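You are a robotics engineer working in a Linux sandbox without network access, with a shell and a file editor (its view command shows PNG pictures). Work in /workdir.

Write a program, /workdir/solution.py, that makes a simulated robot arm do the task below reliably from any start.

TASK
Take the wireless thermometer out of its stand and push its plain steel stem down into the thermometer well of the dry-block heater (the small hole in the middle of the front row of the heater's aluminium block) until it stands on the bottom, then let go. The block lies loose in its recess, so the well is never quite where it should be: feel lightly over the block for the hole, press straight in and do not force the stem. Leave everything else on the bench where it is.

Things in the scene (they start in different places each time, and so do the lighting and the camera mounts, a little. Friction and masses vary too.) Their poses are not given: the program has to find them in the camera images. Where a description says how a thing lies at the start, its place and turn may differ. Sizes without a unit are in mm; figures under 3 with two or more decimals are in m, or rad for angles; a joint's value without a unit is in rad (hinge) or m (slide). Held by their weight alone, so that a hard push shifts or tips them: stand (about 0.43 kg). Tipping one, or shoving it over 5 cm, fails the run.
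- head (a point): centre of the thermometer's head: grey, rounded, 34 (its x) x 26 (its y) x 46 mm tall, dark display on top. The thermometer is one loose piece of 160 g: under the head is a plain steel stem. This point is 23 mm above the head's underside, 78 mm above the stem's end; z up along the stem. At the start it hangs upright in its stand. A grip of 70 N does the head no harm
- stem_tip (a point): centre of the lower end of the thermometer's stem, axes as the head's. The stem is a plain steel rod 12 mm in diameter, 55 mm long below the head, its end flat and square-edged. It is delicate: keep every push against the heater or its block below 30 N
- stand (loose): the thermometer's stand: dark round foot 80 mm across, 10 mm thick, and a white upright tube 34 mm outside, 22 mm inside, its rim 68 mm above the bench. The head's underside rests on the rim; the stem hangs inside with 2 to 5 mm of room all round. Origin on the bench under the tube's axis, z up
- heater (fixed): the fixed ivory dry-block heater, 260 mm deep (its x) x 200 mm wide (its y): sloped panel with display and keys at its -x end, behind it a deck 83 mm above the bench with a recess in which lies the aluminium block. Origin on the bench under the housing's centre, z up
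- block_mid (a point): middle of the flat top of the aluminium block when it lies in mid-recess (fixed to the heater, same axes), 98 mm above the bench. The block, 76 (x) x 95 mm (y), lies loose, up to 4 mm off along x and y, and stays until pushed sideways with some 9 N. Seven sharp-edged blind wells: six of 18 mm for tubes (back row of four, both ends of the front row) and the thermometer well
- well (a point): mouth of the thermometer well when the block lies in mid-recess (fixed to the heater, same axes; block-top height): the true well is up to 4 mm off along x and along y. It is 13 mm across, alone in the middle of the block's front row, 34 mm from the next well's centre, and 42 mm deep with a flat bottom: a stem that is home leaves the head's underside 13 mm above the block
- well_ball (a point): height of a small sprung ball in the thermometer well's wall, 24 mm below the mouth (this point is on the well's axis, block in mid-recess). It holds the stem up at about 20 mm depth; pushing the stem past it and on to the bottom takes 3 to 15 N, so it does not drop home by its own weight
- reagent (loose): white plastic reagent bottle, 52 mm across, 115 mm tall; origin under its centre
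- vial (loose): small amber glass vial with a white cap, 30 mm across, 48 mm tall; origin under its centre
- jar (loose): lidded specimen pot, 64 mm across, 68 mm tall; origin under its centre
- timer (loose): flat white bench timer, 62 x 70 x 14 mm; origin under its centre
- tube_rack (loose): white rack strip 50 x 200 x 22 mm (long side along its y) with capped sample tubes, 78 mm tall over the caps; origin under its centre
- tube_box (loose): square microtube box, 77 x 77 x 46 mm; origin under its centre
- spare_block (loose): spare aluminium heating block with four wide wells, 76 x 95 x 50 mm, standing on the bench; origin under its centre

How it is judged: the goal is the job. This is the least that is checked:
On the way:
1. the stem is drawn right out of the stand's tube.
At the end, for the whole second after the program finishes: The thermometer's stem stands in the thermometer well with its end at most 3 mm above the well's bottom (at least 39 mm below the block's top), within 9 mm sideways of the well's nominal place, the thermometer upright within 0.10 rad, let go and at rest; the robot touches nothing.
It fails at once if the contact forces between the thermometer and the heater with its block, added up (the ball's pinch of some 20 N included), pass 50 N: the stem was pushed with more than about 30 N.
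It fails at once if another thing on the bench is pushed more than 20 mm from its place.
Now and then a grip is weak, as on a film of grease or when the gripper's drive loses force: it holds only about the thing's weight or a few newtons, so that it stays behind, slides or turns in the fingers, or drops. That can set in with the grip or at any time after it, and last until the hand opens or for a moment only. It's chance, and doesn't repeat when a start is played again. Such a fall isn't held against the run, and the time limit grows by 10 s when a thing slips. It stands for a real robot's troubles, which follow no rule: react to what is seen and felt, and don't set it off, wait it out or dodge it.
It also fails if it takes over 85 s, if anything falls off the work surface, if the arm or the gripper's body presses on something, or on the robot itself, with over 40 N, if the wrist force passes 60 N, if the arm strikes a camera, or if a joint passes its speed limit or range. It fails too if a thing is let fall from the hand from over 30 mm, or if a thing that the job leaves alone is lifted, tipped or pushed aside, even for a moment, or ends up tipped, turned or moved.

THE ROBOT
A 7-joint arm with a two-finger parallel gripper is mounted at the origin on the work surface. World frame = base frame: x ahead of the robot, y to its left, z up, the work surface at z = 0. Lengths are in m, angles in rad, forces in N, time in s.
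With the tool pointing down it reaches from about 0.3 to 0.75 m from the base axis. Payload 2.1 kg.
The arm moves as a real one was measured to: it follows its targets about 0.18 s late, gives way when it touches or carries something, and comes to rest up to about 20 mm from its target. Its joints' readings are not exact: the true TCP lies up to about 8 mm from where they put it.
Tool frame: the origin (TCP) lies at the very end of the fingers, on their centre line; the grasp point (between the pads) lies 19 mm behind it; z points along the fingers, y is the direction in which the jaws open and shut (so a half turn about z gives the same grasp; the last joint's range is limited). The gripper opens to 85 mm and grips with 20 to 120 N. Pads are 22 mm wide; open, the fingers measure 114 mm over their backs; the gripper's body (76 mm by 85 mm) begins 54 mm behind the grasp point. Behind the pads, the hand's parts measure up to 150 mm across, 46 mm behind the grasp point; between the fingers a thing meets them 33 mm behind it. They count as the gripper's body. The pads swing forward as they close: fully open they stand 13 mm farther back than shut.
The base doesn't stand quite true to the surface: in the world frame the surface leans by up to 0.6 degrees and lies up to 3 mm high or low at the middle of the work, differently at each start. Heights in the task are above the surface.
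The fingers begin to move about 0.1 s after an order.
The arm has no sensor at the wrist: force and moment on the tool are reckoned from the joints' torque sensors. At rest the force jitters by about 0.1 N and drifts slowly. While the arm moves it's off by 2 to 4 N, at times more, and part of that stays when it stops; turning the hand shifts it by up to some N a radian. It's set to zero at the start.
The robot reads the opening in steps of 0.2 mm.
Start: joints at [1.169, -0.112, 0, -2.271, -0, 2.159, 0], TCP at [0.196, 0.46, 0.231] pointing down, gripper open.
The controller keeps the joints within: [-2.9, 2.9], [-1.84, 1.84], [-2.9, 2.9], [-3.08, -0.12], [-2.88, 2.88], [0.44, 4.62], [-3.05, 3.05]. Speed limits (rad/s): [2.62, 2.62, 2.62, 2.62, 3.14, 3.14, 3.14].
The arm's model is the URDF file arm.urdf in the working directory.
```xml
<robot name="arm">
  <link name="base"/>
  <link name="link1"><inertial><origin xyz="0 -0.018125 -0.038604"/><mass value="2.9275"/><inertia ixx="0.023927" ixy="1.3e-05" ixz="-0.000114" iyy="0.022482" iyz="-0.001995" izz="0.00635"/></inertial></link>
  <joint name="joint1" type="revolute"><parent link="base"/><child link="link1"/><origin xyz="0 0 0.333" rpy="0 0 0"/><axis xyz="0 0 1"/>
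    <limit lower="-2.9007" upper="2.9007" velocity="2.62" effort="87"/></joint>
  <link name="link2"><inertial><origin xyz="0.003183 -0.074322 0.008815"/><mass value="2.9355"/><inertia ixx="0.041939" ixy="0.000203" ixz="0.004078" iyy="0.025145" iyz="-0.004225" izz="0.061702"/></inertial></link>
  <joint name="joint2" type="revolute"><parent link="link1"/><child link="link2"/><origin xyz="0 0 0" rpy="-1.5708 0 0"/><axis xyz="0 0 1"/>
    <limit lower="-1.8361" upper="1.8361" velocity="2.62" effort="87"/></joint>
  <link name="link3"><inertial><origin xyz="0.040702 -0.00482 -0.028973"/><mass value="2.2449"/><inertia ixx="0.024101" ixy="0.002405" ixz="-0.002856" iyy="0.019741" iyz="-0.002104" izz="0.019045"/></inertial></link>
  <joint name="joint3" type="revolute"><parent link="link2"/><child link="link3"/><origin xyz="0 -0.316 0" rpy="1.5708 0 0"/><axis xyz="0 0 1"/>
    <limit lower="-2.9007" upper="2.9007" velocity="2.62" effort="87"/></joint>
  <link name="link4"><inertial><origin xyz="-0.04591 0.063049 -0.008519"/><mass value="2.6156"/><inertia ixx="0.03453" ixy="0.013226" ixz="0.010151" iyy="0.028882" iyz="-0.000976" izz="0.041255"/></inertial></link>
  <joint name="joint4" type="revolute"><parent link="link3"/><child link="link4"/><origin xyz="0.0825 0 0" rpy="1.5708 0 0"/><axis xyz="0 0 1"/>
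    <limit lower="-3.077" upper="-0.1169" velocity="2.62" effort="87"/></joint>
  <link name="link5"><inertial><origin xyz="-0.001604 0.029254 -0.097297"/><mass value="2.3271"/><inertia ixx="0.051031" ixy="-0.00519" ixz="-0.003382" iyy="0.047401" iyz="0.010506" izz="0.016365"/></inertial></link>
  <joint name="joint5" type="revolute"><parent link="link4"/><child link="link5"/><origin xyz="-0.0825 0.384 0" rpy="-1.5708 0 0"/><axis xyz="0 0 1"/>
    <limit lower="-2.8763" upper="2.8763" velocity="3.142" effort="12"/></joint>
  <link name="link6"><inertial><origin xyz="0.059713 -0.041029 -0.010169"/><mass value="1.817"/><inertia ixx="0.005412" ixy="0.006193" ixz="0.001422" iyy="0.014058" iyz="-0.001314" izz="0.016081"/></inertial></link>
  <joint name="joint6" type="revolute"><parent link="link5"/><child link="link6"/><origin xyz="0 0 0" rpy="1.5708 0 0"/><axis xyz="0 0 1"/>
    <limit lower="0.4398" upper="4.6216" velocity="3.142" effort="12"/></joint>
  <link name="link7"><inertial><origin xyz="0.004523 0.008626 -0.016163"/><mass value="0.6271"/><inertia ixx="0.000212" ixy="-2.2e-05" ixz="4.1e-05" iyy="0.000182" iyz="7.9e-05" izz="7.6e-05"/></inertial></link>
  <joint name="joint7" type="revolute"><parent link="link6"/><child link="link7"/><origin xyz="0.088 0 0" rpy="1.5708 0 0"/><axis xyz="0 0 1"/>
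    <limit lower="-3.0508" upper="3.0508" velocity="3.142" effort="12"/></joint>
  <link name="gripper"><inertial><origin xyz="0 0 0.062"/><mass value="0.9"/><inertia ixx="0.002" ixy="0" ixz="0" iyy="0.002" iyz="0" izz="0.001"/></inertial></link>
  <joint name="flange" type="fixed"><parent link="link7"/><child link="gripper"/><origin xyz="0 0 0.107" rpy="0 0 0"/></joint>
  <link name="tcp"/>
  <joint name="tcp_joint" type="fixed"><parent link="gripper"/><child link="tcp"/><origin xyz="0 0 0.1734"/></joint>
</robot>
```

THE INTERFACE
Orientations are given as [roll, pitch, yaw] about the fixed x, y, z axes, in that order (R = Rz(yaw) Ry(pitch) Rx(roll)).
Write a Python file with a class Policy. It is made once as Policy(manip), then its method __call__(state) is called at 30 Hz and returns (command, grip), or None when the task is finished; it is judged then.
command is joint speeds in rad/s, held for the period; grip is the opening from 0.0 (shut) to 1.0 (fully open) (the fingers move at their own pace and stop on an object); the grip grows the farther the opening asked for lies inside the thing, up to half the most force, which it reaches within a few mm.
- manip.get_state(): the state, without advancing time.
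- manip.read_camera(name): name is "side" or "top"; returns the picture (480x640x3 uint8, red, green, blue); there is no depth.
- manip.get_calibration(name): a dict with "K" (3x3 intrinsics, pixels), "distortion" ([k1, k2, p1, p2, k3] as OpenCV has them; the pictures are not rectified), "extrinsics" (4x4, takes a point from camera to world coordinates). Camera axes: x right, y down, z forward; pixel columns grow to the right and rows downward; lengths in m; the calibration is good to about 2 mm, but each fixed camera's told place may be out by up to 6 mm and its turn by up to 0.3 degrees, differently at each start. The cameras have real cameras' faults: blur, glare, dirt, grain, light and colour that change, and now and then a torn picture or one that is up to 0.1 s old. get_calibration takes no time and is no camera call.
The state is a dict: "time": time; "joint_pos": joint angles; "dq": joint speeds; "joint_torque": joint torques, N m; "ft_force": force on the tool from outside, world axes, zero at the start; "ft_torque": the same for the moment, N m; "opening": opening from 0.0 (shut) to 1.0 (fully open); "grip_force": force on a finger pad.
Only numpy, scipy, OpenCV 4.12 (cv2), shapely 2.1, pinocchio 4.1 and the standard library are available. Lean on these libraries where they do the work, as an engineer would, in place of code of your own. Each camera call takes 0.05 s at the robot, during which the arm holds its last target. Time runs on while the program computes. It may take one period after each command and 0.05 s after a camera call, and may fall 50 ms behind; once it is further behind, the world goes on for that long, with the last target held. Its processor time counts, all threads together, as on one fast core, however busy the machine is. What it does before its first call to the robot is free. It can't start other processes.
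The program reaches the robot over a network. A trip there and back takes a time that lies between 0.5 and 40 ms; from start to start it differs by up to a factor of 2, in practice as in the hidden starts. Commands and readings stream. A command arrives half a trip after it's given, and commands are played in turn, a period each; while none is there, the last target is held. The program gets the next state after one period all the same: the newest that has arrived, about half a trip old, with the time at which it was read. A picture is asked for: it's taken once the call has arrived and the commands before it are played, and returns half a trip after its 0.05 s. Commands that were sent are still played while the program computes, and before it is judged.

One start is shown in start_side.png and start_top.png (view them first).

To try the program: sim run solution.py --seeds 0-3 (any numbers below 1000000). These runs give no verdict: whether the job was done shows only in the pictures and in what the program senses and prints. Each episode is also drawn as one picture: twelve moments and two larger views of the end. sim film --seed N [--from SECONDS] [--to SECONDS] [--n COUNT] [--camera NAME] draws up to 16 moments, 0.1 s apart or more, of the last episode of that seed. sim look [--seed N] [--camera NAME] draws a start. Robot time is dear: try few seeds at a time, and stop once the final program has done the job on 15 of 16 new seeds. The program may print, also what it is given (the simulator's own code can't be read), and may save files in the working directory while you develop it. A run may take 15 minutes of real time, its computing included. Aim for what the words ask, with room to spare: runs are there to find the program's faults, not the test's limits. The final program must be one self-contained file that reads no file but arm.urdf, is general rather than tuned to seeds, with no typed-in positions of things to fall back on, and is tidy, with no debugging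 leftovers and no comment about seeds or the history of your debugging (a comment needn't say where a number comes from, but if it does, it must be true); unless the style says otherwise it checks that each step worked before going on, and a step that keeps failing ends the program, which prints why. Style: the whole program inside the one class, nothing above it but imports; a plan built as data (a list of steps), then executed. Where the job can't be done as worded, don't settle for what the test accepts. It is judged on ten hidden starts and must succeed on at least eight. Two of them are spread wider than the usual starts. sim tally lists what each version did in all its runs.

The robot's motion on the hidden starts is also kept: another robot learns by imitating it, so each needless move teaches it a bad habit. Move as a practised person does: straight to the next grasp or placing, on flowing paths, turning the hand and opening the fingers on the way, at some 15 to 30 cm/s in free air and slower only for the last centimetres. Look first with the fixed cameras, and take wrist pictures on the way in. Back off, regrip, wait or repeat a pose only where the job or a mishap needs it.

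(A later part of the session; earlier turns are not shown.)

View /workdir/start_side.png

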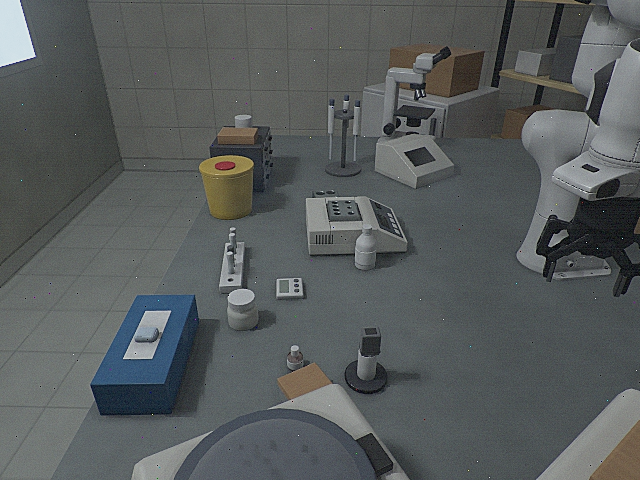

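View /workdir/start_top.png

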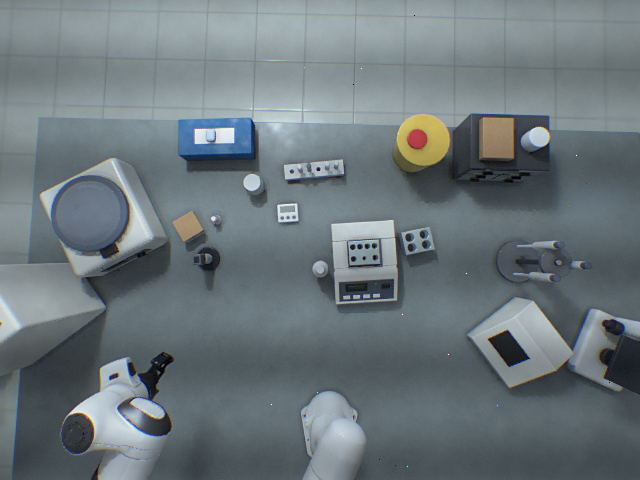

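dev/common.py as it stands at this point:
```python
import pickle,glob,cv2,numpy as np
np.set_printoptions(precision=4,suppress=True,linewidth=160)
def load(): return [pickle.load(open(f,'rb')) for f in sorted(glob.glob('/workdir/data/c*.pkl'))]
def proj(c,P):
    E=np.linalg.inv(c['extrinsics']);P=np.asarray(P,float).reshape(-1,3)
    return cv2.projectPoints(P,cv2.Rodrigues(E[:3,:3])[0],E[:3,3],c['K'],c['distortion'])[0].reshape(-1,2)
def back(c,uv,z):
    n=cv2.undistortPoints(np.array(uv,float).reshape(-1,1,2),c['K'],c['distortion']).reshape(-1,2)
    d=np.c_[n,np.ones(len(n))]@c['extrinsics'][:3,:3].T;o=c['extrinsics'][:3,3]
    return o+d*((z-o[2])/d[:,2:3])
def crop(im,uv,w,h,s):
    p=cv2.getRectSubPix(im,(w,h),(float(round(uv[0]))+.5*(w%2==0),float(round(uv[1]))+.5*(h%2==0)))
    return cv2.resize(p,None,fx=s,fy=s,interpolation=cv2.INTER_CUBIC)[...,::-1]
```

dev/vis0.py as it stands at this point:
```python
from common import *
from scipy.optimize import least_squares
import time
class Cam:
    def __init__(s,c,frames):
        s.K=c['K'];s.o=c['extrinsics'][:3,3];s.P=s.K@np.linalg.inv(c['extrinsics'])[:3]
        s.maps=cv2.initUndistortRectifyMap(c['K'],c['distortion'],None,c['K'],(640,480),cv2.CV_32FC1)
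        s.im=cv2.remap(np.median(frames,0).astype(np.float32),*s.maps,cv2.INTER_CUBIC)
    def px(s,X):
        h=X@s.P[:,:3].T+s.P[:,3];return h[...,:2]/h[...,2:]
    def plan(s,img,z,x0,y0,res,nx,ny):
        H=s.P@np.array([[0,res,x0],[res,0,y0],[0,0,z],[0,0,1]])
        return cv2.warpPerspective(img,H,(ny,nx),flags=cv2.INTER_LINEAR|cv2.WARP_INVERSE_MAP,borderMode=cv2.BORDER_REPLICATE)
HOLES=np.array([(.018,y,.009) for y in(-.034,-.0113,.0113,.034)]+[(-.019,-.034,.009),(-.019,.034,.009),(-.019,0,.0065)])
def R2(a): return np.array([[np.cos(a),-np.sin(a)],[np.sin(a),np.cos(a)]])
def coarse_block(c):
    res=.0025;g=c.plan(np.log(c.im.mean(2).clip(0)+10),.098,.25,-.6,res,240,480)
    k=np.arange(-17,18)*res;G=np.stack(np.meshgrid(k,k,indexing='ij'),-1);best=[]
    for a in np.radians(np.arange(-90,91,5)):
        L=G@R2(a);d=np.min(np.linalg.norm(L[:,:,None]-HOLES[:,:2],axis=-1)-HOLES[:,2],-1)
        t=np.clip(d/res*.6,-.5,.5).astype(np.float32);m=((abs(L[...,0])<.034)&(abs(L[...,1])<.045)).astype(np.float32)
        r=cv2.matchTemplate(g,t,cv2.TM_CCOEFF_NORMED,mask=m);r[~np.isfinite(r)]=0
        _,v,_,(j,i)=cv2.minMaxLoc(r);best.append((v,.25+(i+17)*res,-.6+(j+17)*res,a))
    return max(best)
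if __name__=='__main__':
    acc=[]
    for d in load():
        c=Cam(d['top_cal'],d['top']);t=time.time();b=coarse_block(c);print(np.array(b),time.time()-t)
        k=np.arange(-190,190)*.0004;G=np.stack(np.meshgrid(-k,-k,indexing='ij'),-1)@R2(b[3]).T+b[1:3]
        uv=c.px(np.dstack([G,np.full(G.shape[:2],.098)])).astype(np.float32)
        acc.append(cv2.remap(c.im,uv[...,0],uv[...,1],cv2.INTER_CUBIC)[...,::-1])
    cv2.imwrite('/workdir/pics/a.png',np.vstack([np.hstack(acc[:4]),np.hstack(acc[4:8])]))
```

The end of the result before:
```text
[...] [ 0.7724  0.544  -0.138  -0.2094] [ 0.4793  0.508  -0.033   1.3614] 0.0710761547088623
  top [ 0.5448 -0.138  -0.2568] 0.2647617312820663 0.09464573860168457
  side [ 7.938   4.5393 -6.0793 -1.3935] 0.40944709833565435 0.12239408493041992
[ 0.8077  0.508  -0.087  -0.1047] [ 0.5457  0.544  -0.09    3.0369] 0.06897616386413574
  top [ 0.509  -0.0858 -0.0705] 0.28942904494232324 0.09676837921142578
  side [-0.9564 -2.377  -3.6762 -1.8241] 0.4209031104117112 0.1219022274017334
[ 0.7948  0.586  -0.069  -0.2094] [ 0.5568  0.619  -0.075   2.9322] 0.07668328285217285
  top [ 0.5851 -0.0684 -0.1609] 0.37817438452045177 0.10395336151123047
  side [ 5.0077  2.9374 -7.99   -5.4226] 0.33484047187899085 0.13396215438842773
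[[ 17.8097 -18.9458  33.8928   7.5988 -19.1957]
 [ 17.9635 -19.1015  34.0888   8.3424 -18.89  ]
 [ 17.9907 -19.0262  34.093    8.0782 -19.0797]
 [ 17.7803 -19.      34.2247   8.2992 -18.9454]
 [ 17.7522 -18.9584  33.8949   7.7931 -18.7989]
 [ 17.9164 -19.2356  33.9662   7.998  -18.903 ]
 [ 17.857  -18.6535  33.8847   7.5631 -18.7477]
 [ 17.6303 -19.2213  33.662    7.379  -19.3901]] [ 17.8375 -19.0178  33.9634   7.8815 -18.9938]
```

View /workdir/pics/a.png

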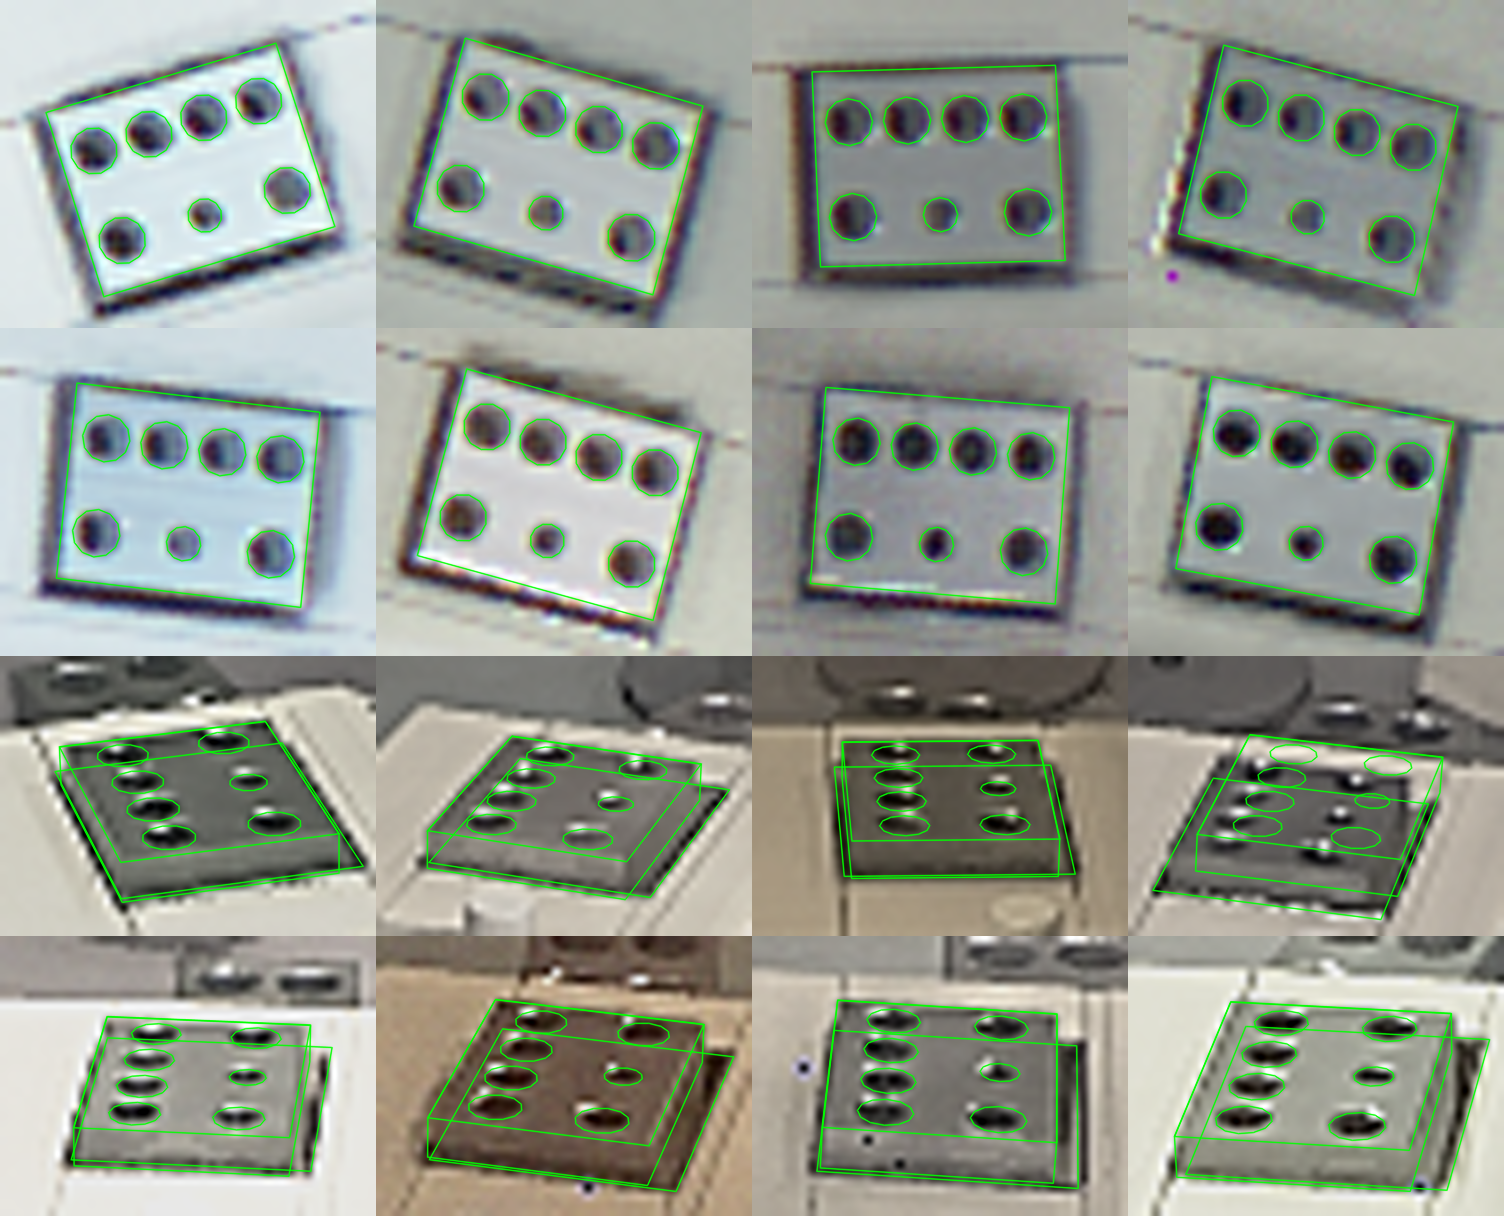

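```bash
cd /workdir; cat > solution.py <<'E'
from collections import deque
from types import SimpleNamespace

import cv2
import numpy as np
import pinocchio as pin
from scipy import ndimage
from scipy.optimize import least_squares
from scipy.special import ndtr


class Policy:
    DT = 1 / 30
    UP = np.array([0.0, 0.0, 1.0])

    JOINT_STIFFNESS = np.array([40.0, 30, 50, 25, 35, 25, 10])
    JOINT_DAMPING = np.array([4.0, 6, 5, 5, 3, 2, 1])
    FLANGE_STIFFNESS = np.repeat([400.0, 15.0], 3)
    FLANGE_DAMPING = np.repeat([37.0, 2.0], 3)
    JOINT_FRICTION = np.array([0.7, 1.1, 0.6, 0.95, 0.75, 0.5, 0.46])
    DELAY = 3

    BLOCK_TOP = 0.098
    DECK = 0.083
    WELLS = np.array([(0.0185, y, 0.009) for y in (-0.034, -0.0113, 0.0113, 0.034)]
                     + [(-0.0185, -0.034, 0.009), (-0.0185, 0.034, 0.009), (-0.0185, 0.0, 0.0065)])
    LEAN = np.radians(14)

    def __init__(self, manip):
        self.model = pin.buildModelFromUrdf("arm.urdf")
        self.data = self.model.createData()
        self.tcp = self.model.getFrameId("tcp")
        self.flange = self.model.getFrameId("gripper")
        self.tool = pin.SE3(np.diag([1.0, -1, -1]), np.array([0, 0, 0.069]))
        self.templates = self.block_templates()
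        self.manip = manip
        self.side, self.top = self.camera("side"), self.camera("top")
        self.opening, self.weight = 1.0, 0.0
        self.step = ""
        self.program = self.execute()

    def __call__(self, state):
        self.state = state
        target = next(self.program, None)
        if target is None:
            return None
        speed = np.clip((target - self.target) / self.DT, -1.8, 1.8)
        self.target = self.target + speed * self.DT
        return speed, self.opening

    def execute(self):
        q = self.state["joint_pos"]
        self.target = q.copy()
        self.refs = deque([q.copy()] * self.DELAY, self.DELAY)
        self.speed, self.accel, self.sliding, self.bias = np.zeros((4, 7))
        self.zero = np.zeros(6)
        for step in [self.look, self.reach, self.grip, self.carry, self.aim, self.feel, self.straighten, self.press, self.release]:
            self.step = step.__name__
            trouble = yield from step()
            if trouble:
                print(self.step, trouble)
                return

    # ---- steps

    def look(self):
        for cam in (self.side, self.top):
            self.shoot(cam, 3)
        self.find_block()
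        self.find_stand()
        return
        yield

    def reach(self):
        p, R = self.thermometer.translation, self.thermometer.rotation
        self.opening = 0.8
        yield from self.move([(p + 0.1 * self.UP, R, 0.28), (p + 0.03 * self.UP, R, 0.15), (p, R, 0.08)])
        yield from self.settle(0.0015)

    def grip(self):
        self.opening = 0.0
        for _ in range(45):
            yield self.hold()
            if self.state["grip_force"] > 30:
                break
        self.weight = 1.57

    def carry(self):
        T = self.pose(self.refs[-1])
        p, R = T.translation, T.rotation
        ahead = self.ahead
        self.upright = self.turn(np.arctan2(ahead[0], -ahead[1]))
        self.leaning = pin.exp3(self.LEAN * np.cross(self.UP, ahead)) @ self.upright
        hover = self.well - 0.012 * ahead + 0.02 * self.UP
        yield from self.move([(p + 0.06 * self.UP, R, 0.12), (p + 0.14 * self.UP, R, 0.25),
                              (hover - 0.04 * ahead + 0.035 * self.UP, self.leaning, 0.28), (hover, self.leaning, 0.1)])
        yield from self.settle(0.003)

    def aim(self):
        return
        yield

    def feel(self):
        across = np.cross(self.UP, self.ahead)
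        for offset in (0, 0.005, -0.005, 0.01, -0.01):
            start = self.well + offset * across - 0.01 * self.ahead + 0.011 * self.UP
            yield from self.move([(start, self.leaning, 0.04)], 0.3)
            yield from self.touch()
            if (yield from self.stroke()):
                return
            yield from self.move([(self.pose().translation + 0.01 * self.UP, self.leaning, 0.04)], 0.3)
        return "no hole"

    def touch(self):
        self.step = "touch"
        p = self.pose(self.refs[-1]).translation.copy()
        seen = []
        for i in range(90):
            p[2] -= 0.02 * self.DT * min(1, (i + 1) / 4)
            seen.append(self.wrench())
            self.zero = np.mean(seen[:-3] or seen, 0)
            if i > 5 and self.tip_force()[2] > 3:
                return
            yield self.servo(p, self.leaning)

    def stroke(self):
        self.step = "stroke"
        ahead, across = self.ahead, np.cross(self.UP, self.ahead)
        p = self.pose(self.refs[-1]).translation.copy()
        self.surface = p[2] = self.pose().translation[2]
        self.refs[-1] = self.ik(p, self.leaning, self.refs[-1])
        self.speed = np.zeros(7)
        force, travel = np.zeros(3), 0.0
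        while travel < 0.026:
            z = self.pose().translation[2]
            force += 0.5 * (self.tip_force() - force)
            self.surface = max(self.surface, z)
            dip = self.surface - z
            if dip > 0.003:
                return True
            pace = 0.012 * np.clip((4 + force @ ahead) / 1.5, -0.5, 1)
            travel += max(pace, 0.003) * self.DT
            p += ahead * pace * self.DT
            p[2] += np.clip(6 * (z - p[2]), -0.01, 0.01) * self.DT
            if dip > 0.0003:
                p += across * 0.004 * (force @ across) * self.DT
            yield self.servo(p, self.leaning, -5 * self.UP - 0.7 * ahead * np.clip(force @ ahead, -4, 0))
        return False

    def straighten(self):
        p = self.pose(self.refs[-1]).translation.copy()
        force = np.zeros(3)
        for _, R in self.path([(p, self.upright, 1)], 0.85):
            tip = self.pose().translation
            force += 0.5 * (self.tip_force() - force)
            p[:2] += (0.0015 * force + 2 * (tip - p))[:2] * self.DT
            p[2] += np.clip(6 * (tip[2] - p[2]), -0.015, 0) * self.DT
            yield self.servo(p, R, -2 * self.UP)

    def press(self):
        p = self.pose(self.refs[-1]).translation.copy()
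        force, push, still, last = np.zeros(3), 2.0, 0, self.pose().translation[2]
        for _ in range(150):
            tip = self.pose().translation
            force += 0.5 * (self.tip_force() - force)
            depth = self.surface - 0.001 - tip[2]
            sinking, last = (last - tip[2]) / self.DT, tip[2]
            p[:2] += (0.0015 * force + 2 * (tip - p))[:2] * self.DT
            p[2] = min(p[2], max(p[2] - (0.028 if depth < 0.036 else 0.015) * self.DT, tip[2] - 0.004))
            if sinking < 0.01 and force[2] < 18:
                push = min(push + 14 * self.DT, 20)
            elif sinking > 0.015:
                push = min(push, max(self.tip_force()[2] - 1, 0))
            still = still + 1 if sinking < 0.003 else 0
            if depth > 0.039 and still > 5:
                print("depth", depth, force)
                return
            yield self.servo(p, self.upright, (150 * max(sinking - 0.028, 0) - push) * self.UP)
        return "stuck at %.4f" % depth

    def release(self):
        self.refs[-1] = self.state["joint_pos"].copy()
        self.weight = 0.0
        for _ in range(4):
            yield self.hold()
        self.opening = 0.7
        while self.state["opening"] < 0.5:
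            yield self.hold()
        T = self.pose(self.refs[-1])
        yield from self.move([(T.translation + 0.08 * self.UP, T.rotation, 0.15)])
        yield from self.settle(0.003)

    # ---- arm

    def pose(self, q=None):
        pin.framesForwardKinematics(self.model, self.data, self.state["joint_pos"] if q is None else q)
        return self.data.oMf[self.tcp] * self.tool

    def jacobian(self, q):
        J = pin.computeFrameJacobian(self.model, self.data, q, self.tcp, pin.LOCAL_WORLD_ALIGNED).copy()
        J[:3] -= pin.skew(self.data.oMf[self.tcp].rotation @ self.tool.translation) @ J[3:]
        return J

    @staticmethod
    def inverse(J):
        mobility = np.array([1, 1, 0.05, 1, 1, 1, 1])[:, None]
        return mobility * J.T @ np.linalg.inv(J @ (mobility * J.T) + 1e-6 * np.eye(6))

    def ik(self, p, R, q):
        for _ in range(2):
            T = self.pose(q)
            q = q + self.inverse(self.jacobian(q)) @ np.r_[p - T.translation, pin.log3(R @ T.rotation.T)]
        return q

    def servo(self, p, R, push=None):
        q = self.ik(p, R, self.refs[-1])
        speed = (q - self.refs[-1]) / self.DT
        self.accel = self.accel + 0.5 * ((speed - self.speed) / self.DT - self.accel)
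        error = self.refs[0] - self.state["joint_pos"]
        J = self.jacobian(q)
        force = self.weight * self.UP
        if push is not None:
            force = force + push
            error = error - self.inverse(J)[:, 2] * (J[2] @ error)
        F = pin.computeFrameJacobian(self.model, self.data, q, self.flange, pin.LOCAL_WORLD_ALIGNED)
        stiffness = np.diag(self.JOINT_STIFFNESS) + F.T * self.FLANGE_STIFFNESS @ F
        damping = np.diag(self.JOINT_DAMPING) + F.T * self.FLANGE_DAMPING @ F
        self.sliding = np.clip(self.sliding + np.clip((speed + 3 * error) * self.DT / 7e-4, -0.5, 0.5), -1, 1)
        self.bias = self.bias + 2.5 * self.DT * stiffness @ error / (1 + speed @ speed / 0.09)
        torque = (damping @ speed + pin.crba(self.model, self.data, q) @ self.accel
                  + self.JOINT_FRICTION * self.sliding + self.bias + J[:3].T @ force)
        self.refs.append(q)
        self.speed = speed
        return q + np.linalg.solve(stiffness, torque)

    def hold(self):
        T = self.pose(self.refs[-1])
        return self.servo(T.translation, T.rotation)

    def path(self, legs, blend):
        T = self.pose(self.refs[-1])
        points = [np.r_[T.translation, 0, 0, 0]]
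        for p, R, pace in legs:
            point = np.r_[p, pin.log3(R @ T.rotation.T)]
            leg = point - points[-1]
            seconds = max(np.linalg.norm(leg[:3]) / pace, np.linalg.norm(leg[3:]) / 1.0)
            points += list(np.linspace(points[-1], point, int(seconds / self.DT) + 2)[1:])
        window = np.hanning(int(blend / self.DT) + 2)[1:-1]
        points = np.pad(points, ((len(window) // 2,) * 2, (0, 0)), "edge")
        points = ndimage.convolve1d(points, window / window.sum(), axis=0, mode="nearest")
        return [(x[:3], pin.exp3(x[3:]) @ T.rotation) for x in points]

    def move(self, legs, blend=0.5):
        for p, R in self.path(legs, blend):
            yield self.servo(p, R)

    def settle(self, tolerance):
        goal = self.pose(self.refs[-1]).translation
        for tick in range(30):
            if tick >= 2 and np.linalg.norm(self.pose().translation - goal) < tolerance:
                return
            yield self.hold()

    def wrench(self):
        return np.r_[self.state["ft_force"], self.state["ft_torque"]]

    def tip_force(self):
        lever = self.pose().translation - self.data.oMi[7].translation
        trust = np.repeat([1.0, 12.0], 3)
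        rows = np.vstack([np.eye(3), pin.skew(lever)])
        return np.linalg.lstsq(rows * trust[:, None], (self.wrench() - self.zero) * trust, rcond=None)[0]

    # ---- cameras

    def camera(self, name):
        told = self.manip.get_calibration(name)
        K, place = np.asarray(told["K"]), np.asarray(told["extrinsics"])
        maps = cv2.initUndistortRectifyMap(K, np.asarray(told["distortion"]), None, K, (640, 480), cv2.CV_32FC1)
        return SimpleNamespace(name=name, eye=place[:3, 3], P=K @ np.linalg.inv(place)[:3], maps=maps)

    def shoot(self, cam, count):
        frames = [cv2.cvtColor(self.manip.read_camera(cam.name), cv2.COLOR_RGB2GRAY) for _ in range(count)]
        grey = np.median(frames, axis=0).astype(np.float32)
        cam.grey = cv2.GaussianBlur(cv2.remap(grey, *cam.maps, cv2.INTER_CUBIC), (0, 0), 0.6).clip(0)

    @staticmethod
    def project(cam, points):
        h = points @ cam.P[:, :3].T + cam.P[:, 3]
        return h[..., :2] / h[..., 2:]

    @staticmethod
    def plan_view(cam, image, corner, cell, shape):
        x, y, z = corner
        H = cam.P @ np.array([[0, cell, x], [cell, 0, y], [0, 0, z], [0, 0, 1]])
        return cv2.warpPerspective(image, H, shape[::-1], flags=cv2.INTER_LINEAR | cv2.WARP_INVERSE_MAP,
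                                   borderMode=cv2.BORDER_REPLICATE)

    def patch(self, cam, parts, margin):
        mask = np.zeros(cam.grey.shape, np.uint8)
        for part in parts:
            cv2.fillConvexPoly(mask, cv2.convexHull(np.round(self.project(cam, part)).astype(np.int32)), 1)
        mask = cv2.dilate(mask, cv2.getStructuringElement(cv2.MORPH_ELLIPSE, (2 * margin + 1,) * 2))
        return np.argwhere(mask)[:, ::-1]

    def unexplained(self, cam, parts, pixels, grey, blur=0.85):
        shading = np.c_[np.ones(len(pixels)), (pixels - pixels.mean(0)) / 20]
        bare, columns = np.ones(len(pixels)), []
        for part in parts[::-1]:
            corners = self.project(cam, part)
            corners = corners[cv2.convexHull(corners.astype(np.float32), returnPoints=False)[:, 0]]
            inward = (np.roll(corners, -1, 0) - corners)[:, ::-1] * (-1, 1)
            inward /= np.linalg.norm(inward, axis=1, keepdims=True)
            cover = ndtr((inward @ pixels.T - (inward * corners).sum(1)[:, None]).min(0) / blur)
            columns.append(shading * (cover * bare)[:, None])
            bare = bare * (1 - cover)
        A = np.hstack(columns + [shading * bare[:, None]])
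        ridge = np.diag(np.tile([1e-3, 0.3, 0.3], len(parts) + 1))
        grey = (grey - grey.mean(0)) / (grey.std(0) + 1e-3)
        return grey - A @ np.linalg.solve(A.T @ A + ridge, A.T @ grey)

    def slide(self, cam, parts, point, reach):
        pixels = self.patch(cam, parts, 3)
        shifts = np.mgrid[-reach:reach + 1, -reach:reach + 1].reshape(2, -1).T
        moved = np.clip(pixels[:, None] + shifts, 0, (639, 479))
        misfit = self.unexplained(cam, parts, pixels, cam.grey[moved[..., 1], moved[..., 0]], 1.0).std(0)
        return self.lift(cam, self.project(cam, point) + shifts[misfit.argmin()], point[2])

    @staticmethod
    def lift(cam, pixel, z):
        ray = np.linalg.solve(cam.P[:, :3], np.r_[pixel, 1])
        return cam.eye + ray * (z - cam.eye[2]) / ray[2]

    def fit(self, cams, drawing, guess, scale, prior=np.inf, patches=None):
        patches = patches or [self.patch(cam, drawing(cam, guess), 3) for cam in cams]
        greys = [cam.grey[pixels[:, 1], pixels[:, 0]] for cam, pixels in zip(cams, patches)]

        def residuals(x):
            return np.concatenate([self.unexplained(cam, drawing(cam, guess + x * scale), pixels, grey)
                                   for cam, pixels, grey in zip(cams, patches, greys)] + [x * scale / prior])

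        best = least_squares(residuals, np.zeros(len(guess)), loss="soft_l1", f_scale=0.15,
                             max_nfev=10, xtol=2e-2, ftol=1e-3)
        return guess + best.x * scale, best.fun.std()

    def fuse(self, by_side, by_top):
        weight = np.outer(self.UP, self.UP) / 0.002 ** 2
        total = weight @ by_top
        for cam, point in ((self.side, by_side), (self.top, by_top)):
            ray = point - cam.eye
            across = (np.eye(3) - np.outer(ray, ray) / (ray @ ray)) / (0.0025 ** 2 + 0.002 ** 2 * ray @ ray)
            weight, total = weight + across, total + across @ point
        return np.linalg.solve(weight, total)

    # ---- shapes

    @staticmethod
    def turn(yaw):
        return pin.rpy.rpyToMatrix(0.0, 0.0, float(yaw))

    @staticmethod
    def disc(radius, *heights, sides=20):
        angles = np.arange(sides) * 2 * np.pi / sides
        rim = radius * (1 + (np.pi / sides) ** 2 / 3) * np.c_[np.cos(angles), np.sin(angles)]
        return np.vstack([np.c_[rim, np.full(sides, z)] for z in heights])

    @staticmethod
    def slab(half_x, half_y, *heights):
        return np.array([(i * half_x, j * half_y, z) for z in heights for i in (-1, 1) for j in (-1, 1)])

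    def head_parts(self, cam, T):
        def rounded(*heights):
            return np.vstack([self.slab(0.017, 0.011, *heights), self.slab(0.015, 0.013, *heights)])

        body = np.vstack([rounded(0.055, 0.099), self.slab(0.015, 0.011, 0.101)])
        narrow_face = self.slab(0.0005, 0.012, 0.055, 0.099) + (np.copysign(0.0165, T.actInv(cam.eye)[0]), 0, 0)
        parts = [body, narrow_face, rounded(0.1), self.slab(0.011, 0.008, 0.1015)]
        return [part @ T.rotation.T + T.translation for part in parts]

    def stand_parts(self, cam, foot, offset, yaw):
        parts = [self.disc(0.04, 0, 0.01), self.disc(0.04, 0.01), self.disc(0.017, 0.01, 0.068)]
        hanging = pin.SE3(self.turn(yaw), np.r_[foot + offset, 0.013])
        return [part + np.r_[foot, 0] for part in parts] + self.head_parts(cam, hanging)

    def block_parts(self, middle, yaw, recess=(0, 0)):
        parts = [self.slab(0.0425, 0.052, self.DECK) + np.r_[recess, 0],
                 self.slab(0.038, 0.0475, self.DECK, self.BLOCK_TOP), self.slab(0.038, 0.0475, self.BLOCK_TOP)]
        parts += [self.disc(r, self.BLOCK_TOP, sides=12) + (x, y, 0) for x, y, r in self.WELLS]
        return [part @ self.turn(yaw).T + np.r_[middle, 0] for part in parts]

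    def block_templates(self):
        grid = np.moveaxis(np.mgrid[-14:15, -14:15], 0, -1) * 0.003
        templates = []
        for yaw in np.radians(np.arange(-180, 180, 6)):
            local = grid @ self.turn(yaw)[:2, :2]
            outside = (np.linalg.norm(local[:, :, None] - self.WELLS[:, :2], axis=-1) - self.WELLS[:, 2]).min(-1)
            shade, face = np.clip(outside / 0.003, -1, 1), (abs(local) < (0.034, 0.045)).all(-1)
            templates.append((yaw, ((shade - shade[face].mean()) * face).astype(np.float32)))
        return templates

    # ---- finding things

    def find_block(self):
        corner = np.array([0.2, -0.66, self.BLOCK_TOP])
        view = self.plan_view(self.top, np.log(self.top.grey + 10), corner, 0.003, (220, 440))
        matches = [(cv2.minMaxLoc(cv2.matchTemplate(view, template, cv2.TM_CCOEFF_NORMED)), yaw)
                   for yaw, template in self.templates]
        (_, score, _, cell), yaw = max(matches, key=lambda match: match[0][1])
        middle = corner[:2] + (np.array(cell[::-1]) + 14) * 0.003
        face = self.slab(0.033, 0.045, self.BLOCK_TOP) @ self.turn(yaw).T + np.r_[middle, 0]
        (*middle, yaw), misfit = self.fit([self.top], lambda cam, v: self.block_parts(v[:2], v[2])[3:],
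                                          np.r_[middle, yaw], (1e-3, 1e-3, 0.03),
                                          patches=[self.patch(self.top, [face], 0)])
        by_top = np.r_[middle, self.BLOCK_TOP]
        by_side = self.slide(self.side, self.block_parts(middle, yaw), by_top, 7)
        seen, misfit2 = self.fit([self.side], lambda cam, v: self.block_parts(v[:2], yaw, v[2:]),
                           np.r_[by_side[:2], 0, 0], 1e-3, (1, 1, 0.005, 0.005))
        by_side[:2] = seen[:2]
        to_well = self.turn(yaw) @ np.r_[self.WELLS[-1, :2], 0]
        self.well = self.fuse(by_side, by_top) + to_well
        self.well_by_side = by_side + to_well
        self.block_yaw = yaw
        self.ahead = (self.well - self.side.eye) * (1, 1, 0)
        self.ahead /= np.linalg.norm(self.ahead)
        print("block", np.round([score, misfit, misfit2, yaw], 2), self.well.round(4), ((by_side - by_top) * 1e3).round(1), (seen[2:] * 1e3).round(1))

    def find_stand(self):
        corner, shape = np.array([0.2, -0.7, 0]), (160, 350)
        light = np.log(self.side.grey + 10)

        def at(spots):
            return np.array([self.plan_view(self.side, light, corner + spot, 0.004, shape) for spot in spots])

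        around = [(np.cos(a), np.sin(a)) for a in np.radians([-20, 20, 55, 90, 125, 160, 200])]
        foot = at([(0.031 * c, 0.031 * s, 0.01) for c, s in around])
        bench = at([(0.05 * c, 0.05 * s, 0) for c, s in around])
        tube = at([(x, 0.012, z) for x in (-0.008, 0.008) for z in (0.02, 0.035, 0.055)])
        head = at([(x, 0.01, z) for x in (-0.007, 0.007) for z in (0.078, 0.09, 0.103)])
        white = np.sort(tube, 0)[1]
        score = (np.minimum(white - np.sort(foot, 0)[-2], 0.8) + np.minimum(white - np.sort(head, 0)[-2], 0.4)
                 + 2 * np.clip(bench - foot, -0.4, 0.4).mean(0) - foot.std(0) - head.std(0) - tube.std(0))
        rough = corner + 0.004 * np.r_[np.unravel_index(score.argmax(), shape), 0]

        cams = [self.side, self.top]
        feet = [self.slide(cam, self.stand_parts(cam, rough[:2], 0, 0), rough, 7)[:2] for cam in cams]

        def drawing(cam, v):
            return self.stand_parts(cam, v[:2] if cam is self.side else v[2:4], v[4:6], v[6])

        guesses = [np.r_[feet[0], feet[1], 0, 0, yaw] for yaw in np.radians(np.arange(-90, 90, 15))]
        patches = [self.patch(cam, drawing(cam, guesses[0]) + drawing(cam, guesses[6]), 2) for cam in cams]
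        misfits = [sum(self.unexplained(cam, drawing(cam, v), pixels, cam.grey[pixels[:, 1], pixels[:, 0]]).var()
                       for cam, pixels in zip(cams, patches)) for v in guesses]
        v, misfit = self.fit(cams, drawing, guesses[np.argmin(misfits)], [1e-3] * 6 + [0.05], patches=patches)
        self.stand = self.fuse(np.r_[v[:2], 0], np.r_[v[2:4], 0])
        self.thermometer = pin.SE3(self.turn(v[6]), self.stand + np.r_[v[4:6], 0.013])
        print("stand", np.round([score.max(), misfit, v[6]], 2), self.stand.round(4), ((v[:2] - v[2:4]) * 1e3).round(1), (v[4:6] * 1e3).round(1), np.round(misfits, 2))
E
cat > dev/wrap.py <<'E'


import pickle as _pk, time as _tm, os as _os
_Base = Policy
class _Spy:
    def __init__(s, m, owner): s.m = m; s.o = owner
    def get_state(s): return s.m.get_state()
    def get_calibration(s, n):
        c = s.m.get_calibration(n); s.o._cal[n] = c; return c
    def read_camera(s, n):
        im = s.m.read_camera(n); s.o._pics.append(dict(cam=n, im=im, step=s.o.step, i=len(s.o._log), st=s.m.get_state(), tool=s.o.tool.homogeneous)); return im
class Policy(_Base):
    def __init__(s, m):
        s._log = []; s._pics = []; s._cal = {}; s._name = '/workdir/logs/r_%d_%d.pkl' % (_tm.time(), _os.getpid())
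        super().__init__(_Spy(m, s))
    def _save(s):
        keep = {k: (v.homogeneous if isinstance(v, pin.SE3) else v) for k, v in vars(s).items() if isinstance(v, (np.ndarray, float, pin.SE3))}
        _pk.dump(dict(log=s._log, pics=s._pics, cal=s._cal, keep=keep), open(s._name, 'wb'))
    def __call__(s, st):
        ref = s.refs[0].copy() if s._log else st['joint_pos']
        r = super().__call__(st)
        if r is None:
            for n in ('side', 'top'): s.manip.read_camera(n)
            s._save(); print('log', s._name); return None
        s._log.append(dict(st, qt=s.target.copy(), qr=ref, tag=s.step, tool=s.tool.homogeneous, F=s.tip_force(), cmd=r[0], bias=s.bias.copy()))
        return r
#EXTRA
E
cat > dev/off.py <<'E'
import sys;sys.path.insert(0,'/workdir');import os;os.chdir('/workdir')
from common import *
import time,solution
class Fake:
    def __init__(s,cal,fr): s.cal=cal;s.fr=fr;s.k=0
    def get_calibration(s,n): return s.cal[n]
    def read_camera(s,n): s.k+=1;return s.fr[n][s.k%len(s.fr[n])]
def starts():
    for d in load(): yield Fake({n:d[n+'_cal'] for n in('top','side')},d)
    for f in sorted(glob.glob('/workdir/logs/r_*.pkl')):
        d=pickle.load(open(f,'rb'));yield Fake(d['cal'],{n:[p['im'] for p in d['pics'] if p['cam']==n and p['i']==0][:3] for n in('top','side')})
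def draw(P,cam,parts,w,h,s,c=None,stretch=True):
    c=np.round(P.project(cam,np.vstack(parts)).mean(0) if c is None else c);g=cv2.getRectSubPix(cam.grey,(w+1,h+1),tuple(map(float,c)));g=cv2.normalize(g,None,0,255,cv2.NORM_MINMAX)
    im=cv2.cvtColor(cv2.resize(g,None,fx=s,fy=s,interpolation=cv2.INTER_CUBIC).clip(0,255).astype(np.uint8),cv2.COLOR_GRAY2BGR)
    for p in parts:
        q=(P.project(cam,p)-c+(w/2+.5,h/2+.5))*s-.5;cv2.polylines(im,[cv2.convexHull(np.round(q*16).astype(np.int32))],True,(0,255,0),1,cv2.LINE_AA,4)
    return im
def grid(L,n,fn='/workdir/pics/a.png'):
    L=L+[L[0]*0]*(-len(L)%n);cv2.imwrite(fn,np.vstack([np.hstack(L[i:i+n]) for i in range(0,len(L),n)]))
if __name__=='__main__':
    for m in starts():
        P=solution.Policy(m);t=time.process_time();list(P.look());print(time.process_time()-t)
E
cd dev; OMP_NUM_THREADS=1 python3 off.py
```

```text
block [0.74 0.33 0.34 0.28] [ 0.6086 -0.1291  0.0983] [ 4.6 -4.  -0. ] [-4.5 -6.5]
stand [ 1.52  0.34 -0.2 ] [0.5992 0.267  0.0008] [ 3.6 -6.8] [1.2 1.1] [0.41 0.41 0.42 0.38 0.33 0.26 0.3  0.38 0.4  0.4  0.37 0.37]
3.1617546559999994
block [ 0.75  0.29  0.41 -0.29] [ 0.5911 -0.2585  0.0972] [-6.  12.2 -0. ] [-3.5 -9. ]
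stand [1.73 0.33 0.07] [0.469  0.3925 0.001 ] [-6.7 -6.7] [ 1.2 -0.6] [0.35 0.34 0.34 0.34 0.32 0.28 0.22 0.24 0.29 0.33 0.36 0.36]
2.011356744000004
block [0.77 0.31 0.43 0.05] [ 0.515  -0.2486  0.0952] [ 0.7 39.9 -0. ] [3.9 1. ]
stand [ 1.7   0.29 -0.21] [ 0.4598  0.288  -0.0007] [-0.7  5.9] [0.4 2.1] [0.28 0.27 0.26 0.24 0.21 0.18 0.2  0.23 0.25 0.26 0.26 0.28]
0.7514840540000023
block [ 0.75  0.32  0.49 -0.24] [ 0.4703 -0.2474  0.0949] [-0.1 43.3 -0. ] [-2.2  5.2]
stand [1.87 0.33 0.23] [ 0.4968  0.1794 -0.0009] [1. 8.] [-1.3  0.4] [0.34 0.33 0.33 0.33 0.33 0.3  0.27 0.25 0.28 0.32 0.34 0.34]
0.907433766000004
block [ 0.72  0.32  0.49 -0.13] [ 0.5032 -0.1912  0.0948] [-1.8 41.4 -0. ] [ 2.  22.9]
stand [1.85 0.34 0.74] [ 0.5343  0.2013 -0.0023] [14.9 19.1] [ 0.6 -0. ] [0.38 0.35 0.33 0.32 0.32 0.31 0.31 0.29 0.27 0.27 0.29 0.34]
1.0107377610000015
block [ 0.79  0.25  0.38 -0.26] [ 0.5304 -0.1329  0.0976] [8.4 4.1 0. ] [-5.6 -2.3]
stand [1.76 0.35 0.14] [0.5083 0.1454 0.0001] [ 4.9 -1.5] [2.  0.2] [0.32 0.3  0.3  0.31 0.3  0.28 0.25 0.24 0.27 0.31 0.32 0.33]
0.8251126850000006
block [ 0.82  0.27  0.45 -0.07] [ 0.4894 -0.0848  0.0982] [-1.2 -2.5 -0. ] [-2.7 -1.4]
stand [1.65 0.31 0.01] [0.5784 0.3438 0.0002] [ 3.1 -1.6] [-0.3  1.6] [0.3  0.25 0.27 0.28 0.27 0.24 0.19 0.23 0.26 0.28 0.28 0.27]
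1.2161327809999989
block [ 0.8   0.35  0.38 -0.16] [ 0.5688 -0.065   0.0977] [ 4.8  2.7 -0. ] [-6.2 -6.1]
stand [ 1.17  0.31 -0.7 ] [0.4533 0.3644 0.0003] [ 3.4 -2.6] [ 1.  -0.3] [0.34 0.3  0.25 0.22 0.22 0.27 0.3  0.29 0.28 0.27 0.29 0.33]
1.408028844999997
```

```bash
cd /workdir; python3 - <<'E'
s=open('solution.py').read()
a=s.index("    def unexplained");b=s.index("    @staticmethod\n    def lift")
s=s[:a]+'''    def coverage(self, cam, parts, pixels):
        bare, shares = np.ones(len(pixels), np.float32), []
        for part in parts[::-1]:
            corners = self.project(cam, part)
            order = cv2.convexHull(corners.astype(np.float32), returnPoints=False)[:, 0]
            sides = corners[order] - corners[order[np.arange(len(order)) - 1]]
            inward = sides[:, ::-1] * (-1, 1) / np.hypot(*sides.T)[:, None]
            depth = (inward @ pixels.T - (inward * corners[order]).sum(1)[:, None]).min(0)
            shares.append(bare * expit(2 * depth))
            bare = bare - shares[-1]
        return np.array([bare] + shares[::-1]).T

    def unexplained(self, cam, parts, pixels, grey):
        shares = self.coverage(cam, parts, pixels)
        across, down = ((pixels - pixels.mean(0)) / 20).T
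        A = np.hstack([shares, shares * across[:, None], shares * down[:, None]])
        ridge = np.diag(np.repeat([1e-3, 0.3, 0.3], shares.shape[1]))
        grey = (grey - grey.mean()) / (grey.std() + 1e-3)
        return grey - A @ np.linalg.solve(A.T @ A + ridge, A.T @ grey)

    def slide(self, cam, parts, looks, point, reach):
        pixels = self.patch(cam, parts, 2)
        shifts = np.mgrid[-reach:reach + 1, -reach:reach + 1].reshape(2, -1).T
        moved = np.clip(pixels[:, None] + shifts, 0, (639, 479))
        drawn = self.coverage(cam, parts, pixels) @ np.array(looks).T
        likeness = (zscore(drawn).T @ zscore(cam.grey[moved[..., 1], moved[..., 0]])).max(0) / len(pixels)
        best = np.nanargmax(likeness - 0.1 * (shifts ** 2).sum(1) / reach ** 2)
        return self.lift(cam, self.project(cam, point) + shifts[best], point[2])

'''+s[b:]
s=s.replace("from scipy.special import ndtr","from scipy.special import expit\nfrom scipy.stats import zscore")
s=s.replace("self.block_parts(middle, yaw), by_top, 7)","self.block_parts(middle, yaw), [[1, 0.4, 0.5, 0.5] + [0.4] * 7], by_top, 7)")
s=s.replace("self.stand_parts(cam, rough[:2], 0, 0), rough, 7)[:2] for cam in cams]","self.stand_parts(cam, rough[:2], 0, 0), looks, rough, 7)[:2] for cam in cams]")
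s=s.replace("        cams = [self.side, self.top]\n","        cams = [self.side, self.top]\n        looks = [[0.5, 0.1, foot, tube, 0.35, 0.35, 0.55, 0.15] for foot, tube in ((0.15, 0.8), (0.15, 0.5), (0.45, 0.55))]\n")
s=s.replace('''        self.model = pin.build''','''        cv2.setNumThreads(1)
        self.model = pin.build''')
open('solution.py','w').write(s)
E
cd dev; OMP_NUM_THREADS=1 python3 -m cProfile -s tottime off.py | head -48
```

```text
block [0.74 0.33 0.44 0.28] [ 0.6087 -0.1292  0.0983] [ 4.8 -4.1 -0. ] [-4.8 -6.5]
stand [ 1.52  0.34 -0.2 ] [0.5992 0.2669 0.0008] [ 3.7 -6.8] [1.2 1.2] [0.41 0.41 0.42 0.39 0.33 0.26 0.3  0.38 0.41 0.4  0.37 0.37]
2.044903005
block [ 0.75  0.29  0.41 -0.29] [ 0.5912 -0.2585  0.0972] [-5.9 12.2 -0. ] [-3.7 -8.8]
stand [1.73 0.33 0.07] [0.469  0.3925 0.001 ] [-6.8 -6.7] [ 1.2 -0.5] [0.35 0.34 0.34 0.34 0.32 0.28 0.22 0.24 0.29 0.33 0.36 0.36]
1.5222477330000004
block [0.77 0.31 0.48 0.05] [ 0.5137 -0.2519  0.0978] [-2.5  3.2 -0. ] [-1.8 -5. ]
stand [ 1.7   0.29 -0.22] [ 0.4598  0.2879 -0.0007] [-0.8  6. ] [0.3 2.2] [0.28 0.27 0.26 0.24 0.21 0.18 0.21 0.23 0.25 0.26 0.26 0.28]
0.5217970750000003
block [ 0.75  0.32  0.5  -0.24] [ 0.472  -0.2499  0.0965] [ 2.2 20.8 -0. ] [ -2.7 -10.2]
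stand [1.87 0.34 0.23] [ 0.4968  0.1795 -0.0009] [0.9 7.9] [-1.3  0.3] [0.41 0.41 0.4  0.39 0.38 0.36 0.31 0.29 0.32 0.36 0.38 0.4 ]
1.2434039460000008
block [ 0.72  0.32  0.42 -0.13] [ 0.5058 -0.195   0.0973] [ 2.7  8.9 -0. ] [-2.3 -8.2]
stand [1.85 0.35 0.72] [0.5411 0.2161 0.0002] [ 0.4 -1.7] [ 0.8 -0.4] [0.38 0.37 0.35 0.34 0.33 0.33 0.33 0.31 0.28 0.27 0.3  0.34]
0.9997570290000013
block [ 0.79  0.25  0.38 -0.26] [ 0.5303 -0.133   0.0976] [ 8.3  4.1 -0. ] [-5.6 -2.2]
stand [1.76 0.36 0.14] [0.5081 0.1451 0.0001] [ 4.8 -1.8] [2.2 0.5] [0.35 0.34 0.35 0.36 0.35 0.32 0.28 0.27 0.3  0.33 0.34 0.35]
0.8565976729999996
block [ 0.82  0.26  0.45 -0.07] [ 0.4896 -0.0848  0.0982] [-0.9 -2.4 -0. ] [-2.9 -1.5]
stand [1.65 0.31 0.01] [0.5786 0.3436 0.0002] [ 2.8 -1.4] [-0.3  1.6] [0.29 0.25 0.27 0.28 0.26 0.23 0.19 0.23 0.26 0.28 0.29 0.27]
0.8282699420000004
block [ 0.8   0.35  0.39 -0.16] [ 0.5688 -0.065   0.0977] [ 4.8  2.7 -0. ] [-6.1 -5.9]
stand [ 1.17  0.32 -0.7 ] [0.4533 0.3643 0.0003] [ 3.4 -2.6] [ 1.  -0.2] [0.34 0.3  0.26 0.22 0.22 0.27 0.3  0.3  0.28 0.27 0.29 0.34]
0.951700185
         2229372 function calls (2205076 primitive calls) in 11.818 seconds

   Ordered by: internal time

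   ncalls  tottime  percall  cumtime  percall filename:lineno(function)
      528    2.650    0.005    2.650    0.005 _methods.py:98(_clip)
       24    1.596    0.067    4.021    0.168 solution.py:327(slide)
        8    1.199    0.150    1.199    0.150 {built-in method _pickle.load}
     1441    0.722    0.001    1.175    0.001 solution.py:307(coverage)
      480    0.533    0.001    0.533    0.001 {matchTemplate}
      371    0.487    0.001    0.487    0.001 {method 'copy' of 'numpy.ndarray' objects}
    32562    0.447    0.000    0.447    0.000 {method 'reduce' of 'numpy.ufunc' objects}
       96    0.421    0.004    0.429    0.004 _stats_py.py:1153(_demean)
       16    0.268    0.017    0.268    0.017 {initUndistortRectifyMap}
    24451    0.232    0.000    0.327    0.000 _index_tricks_impl.py:344(__getitem__)
    11608    0.200    0.000    0.200    0.000 {convexHull}
     1417    0.171    0.000    1.553    0.001 solution.py:319(unexplained)
  122/118    0.171    0.001    0.177    0.002 {built-in method _imp.create_dynamic}
     1245    0.116    0.000    0.116    0.000 {method 'read' of '_io.BufferedReader' objects}
       16    0.114    0.007    0.114    0.007 {method 'partition' of 'numpy.ndarray' objects}
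      216    0.090    0.000    0.090    0.000 {warpPerspective}
      630    0.087    0.000    0.087    0.000 {built-in method marshal.loads}
   100625    0.086    0.000    0.087    0.000 {built-in method numpy.array}
    11632    0.081    0.000    0.081    0.000 solution.py:288(project)
```

```bash
cd /workdir; python3 - <<'E'
s=open('solution.py').read()
a=s.index("    def slide");b=s.index("    @staticmethod\n    def lift")
s=s[:a]+'''    def slide(self, cam, parts, looks, point, reach):
        pixels = self.patch(cam, parts, 2)
        low, size = pixels.min(0), np.ptp(pixels, axis=0) + 1
        inside = tuple((pixels - low).T[::-1])
        view = cv2.getRectSubPix(cam.grey, tuple(size + 2 * reach), tuple(low + (size - 1) / 2))
        drawn, mask = np.zeros((2, *size[::-1]), np.float32)
        mask[inside] = 1
        shifts = np.mgrid[-reach:reach + 1, -reach:reach + 1][::-1].reshape(2, -1).T
        likeness = np.zeros(len(shifts))
        for drawn[inside] in np.array(looks) @ self.coverage(cam, parts, pixels).T:
            likeness = np.fmax(likeness, cv2.matchTemplate(view, drawn, cv2.TM_CCOEFF_NORMED, mask=mask).ravel())
        best = np.argmax(likeness - 0.1 * (shifts ** 2).sum(1) / reach ** 2)
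        return self.lift(cam, self.project(cam, point) + shifts[best], point[2])

'''+s[b:]
s=s.replace("\nfrom scipy.stats import zscore","")
open('solution.py','w').write(s)
E
cd dev; OMP_NUM_THREADS=1 python3 off.py | cut -c1-100; cat > mk.sh <<'E'
#!/bin/bash
cd /workdir; cat solution.py dev/wrap.py $1 > dev/logged.py
E
chmod +x mk.sh; cat > x1.py <<'E'
def _aim(s):
    s.shoot(s.side, 2)
    return
    yield
_aim.__name__='aim'
Policy.aim=_aim
E
./mk.sh dev/x1.py; cd ..; sim run dev/logged.py --seeds 0-2
```

```text
block [0.74 0.33 0.44 0.28] [ 0.6087 -0.1292  0.0983] [ 4.8 -4.1 -0. ] [-4.8 -6.5]
stand [ 1.52  0.34 -0.2 ] [0.5992 0.2669 0.0008] [ 3.7 -6.8] [1.2 1.2] [0.41 0.41 0.42 0.39 0.33 0.2
0.524408769
block [ 0.75  0.29  0.41 -0.29] [ 0.5912 -0.2585  0.0972] [-5.9 12.2 -0. ] [-3.7 -8.8]
stand [1.73 0.33 0.07] [0.469  0.3925 0.001 ] [-6.8 -6.7] [ 1.2 -0.5] [0.35 0.34 0.34 0.34 0.32 0.28
0.45866954300000007
block [0.77 0.31 0.48 0.05] [ 0.5137 -0.2519  0.0978] [-2.5  3.2 -0. ] [-1.8 -5. ]
stand [ 1.7   0.29 -0.22] [ 0.4598  0.2879 -0.0007] [-0.8  6. ] [0.3 2.2] [0.28 0.27 0.26 0.24 0.21 
0.605426341
block [ 0.75  0.32  0.5  -0.24] [ 0.472  -0.2499  0.0965] [ 2.2 20.8 -0. ] [ -2.7 -10.2]
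stand [1.87 0.34 0.23] [ 0.4968  0.1795 -0.0009] [0.9 7.9] [-1.3  0.3] [0.41 0.41 0.4  0.39 0.38 0.3
0.519288762
block [ 0.72  0.32  0.42 -0.13] [ 0.5058 -0.195   0.0973] [ 2.7  8.9 -0. ] [-2.3 -8.2]
stand [1.85 0.35 0.72] [0.5411 0.2161 0.0002] [ 0.4 -1.7] [ 0.8 -0.4] [0.38 0.37 0.35 0.34 0.33 0.33
1.3609125819999996
block [ 0.79  0.25  0.38 -0.26] [ 0.5303 -0.133   0.0976] [ 8.3  4.1 -0. ] [-5.6 -2.2]
stand [1.76 0.36 0.14] [0.5081 0.1451 0.0001] [ 4.8 -1.8] [2.2 0.5] [0.35 0.34 0.35 0.36 0.35 0.32 0
1.614849585
block [ 0.82  0.26  0.45 -0.07] [ 0.4896 -0.0848  0.0982] [-0.9 -2.4 -0. ] [-2.9 -1.5]
stand [1.65 0.31 0.01] [0.5786 0.3436 0.0002] [ 2.8 -1.4] [-0.3  1.6] [0.29 0.25 0.27 0.28 0.26 0.23
1.5725505139999996
block [ 0.8   0.35  0.39 -0.16] [ 0.5688 -0.065   0.0977] [ 4.8  2.7 -0. ] [-6.1 -5.9]
stand [ 1.17  0.32 -0.7 ] [0.4533 0.3643 0.0003] [ 3.4 -2.6] [ 1.  -0.2] [0.34 0.3  0.26 0.22 0.22 0
1.4251271020000003
seed 0: ran (26.44 s, 0.8 s of it while the program computed)
  peaks (forces smoothed over 0.04 s; joint_speed as a share of its limit): {'wrist_N': 8.57, 'joint_speed': 0.28}
  printed:
    block [ 0.75  0.29  0.41 -0.29] [ 0.5912 -0.2585  0.0972] [-5.9 12.1 -0. ] [-3.6 -8.7]
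    stand [1.73 0.33 0.07] [0.469  0.3925 0.001 ] [-6.8 -6.7] [ 1.2 -0.6] [0.34 0.33 0.34 0.34 0.32 0.28 0.22 0.24 0.29 0.33 0.36 0.36]
    depth 0.04107873070568703 [-1.55447318  0.88671976  6.82757972]
    log /workdir/logs/r_1799218343_7012.pkl
seed 1: ran (31.22 s, 1.22 s of it while the program computed)
  peaks (forces smoothed over 0.04 s; joint_speed as a share of its limit): {'wrist_N': 4.84, 'joint_speed': 0.28}
  printed:
    block [0.74 0.33 0.43 0.27] [ 0.6087 -0.1292  0.0983] [ 4.9 -4.1 -0. ] [-4.8 -6.7]
    stand [ 1.52  0.34 -0.2 ] [0.5992 0.2669 0.0008] [ 3.7 -6.7] [1.2 1.2] [0.41 0.41 0.42 0.39 0.33 0.26 0.3  0.38 0.41 0.4  0.37 0.37]
    stroke no hole
    log /workdir/logs/r_1799218343_7009.pkl
seed 2: ran (17.51 s, 1.5 s of it while the program computed)
  peaks (forces smoothed over 0.04 s; joint_speed as a share of its limit): {'wrist_N': 5.68, 'joint_speed': 0.26}
  printed:
    block [ 0.75  0.31  0.5  -0.24] [ 0.472  -0.2498  0.0965] [ 2.2 20.9 -0. ] [ -2.8 -11. ]
    stand [1.87 0.34 0.22] [ 0.4969  0.1796 -0.0009] [0.7 7.8] [-1.3  0.4] [0.41 0.4  0.39 0.38 0.38 0.35 0.31 0.29 0.32 0.36 0.38 0.39]
    depth 0.04297305872676292 [-0.93047778  0.8702815   5.97982472]
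    log /workdir/logs/r_1799218343_7011.pkl
seed 0 drawn, picture: /workdir/pics/film_12_0.png
seed 1 drawn, picture: /workdir/pics/film_12_1.png
seed 2 drawn, picture: /workdir/pics/film_12_2.png
3 run
```

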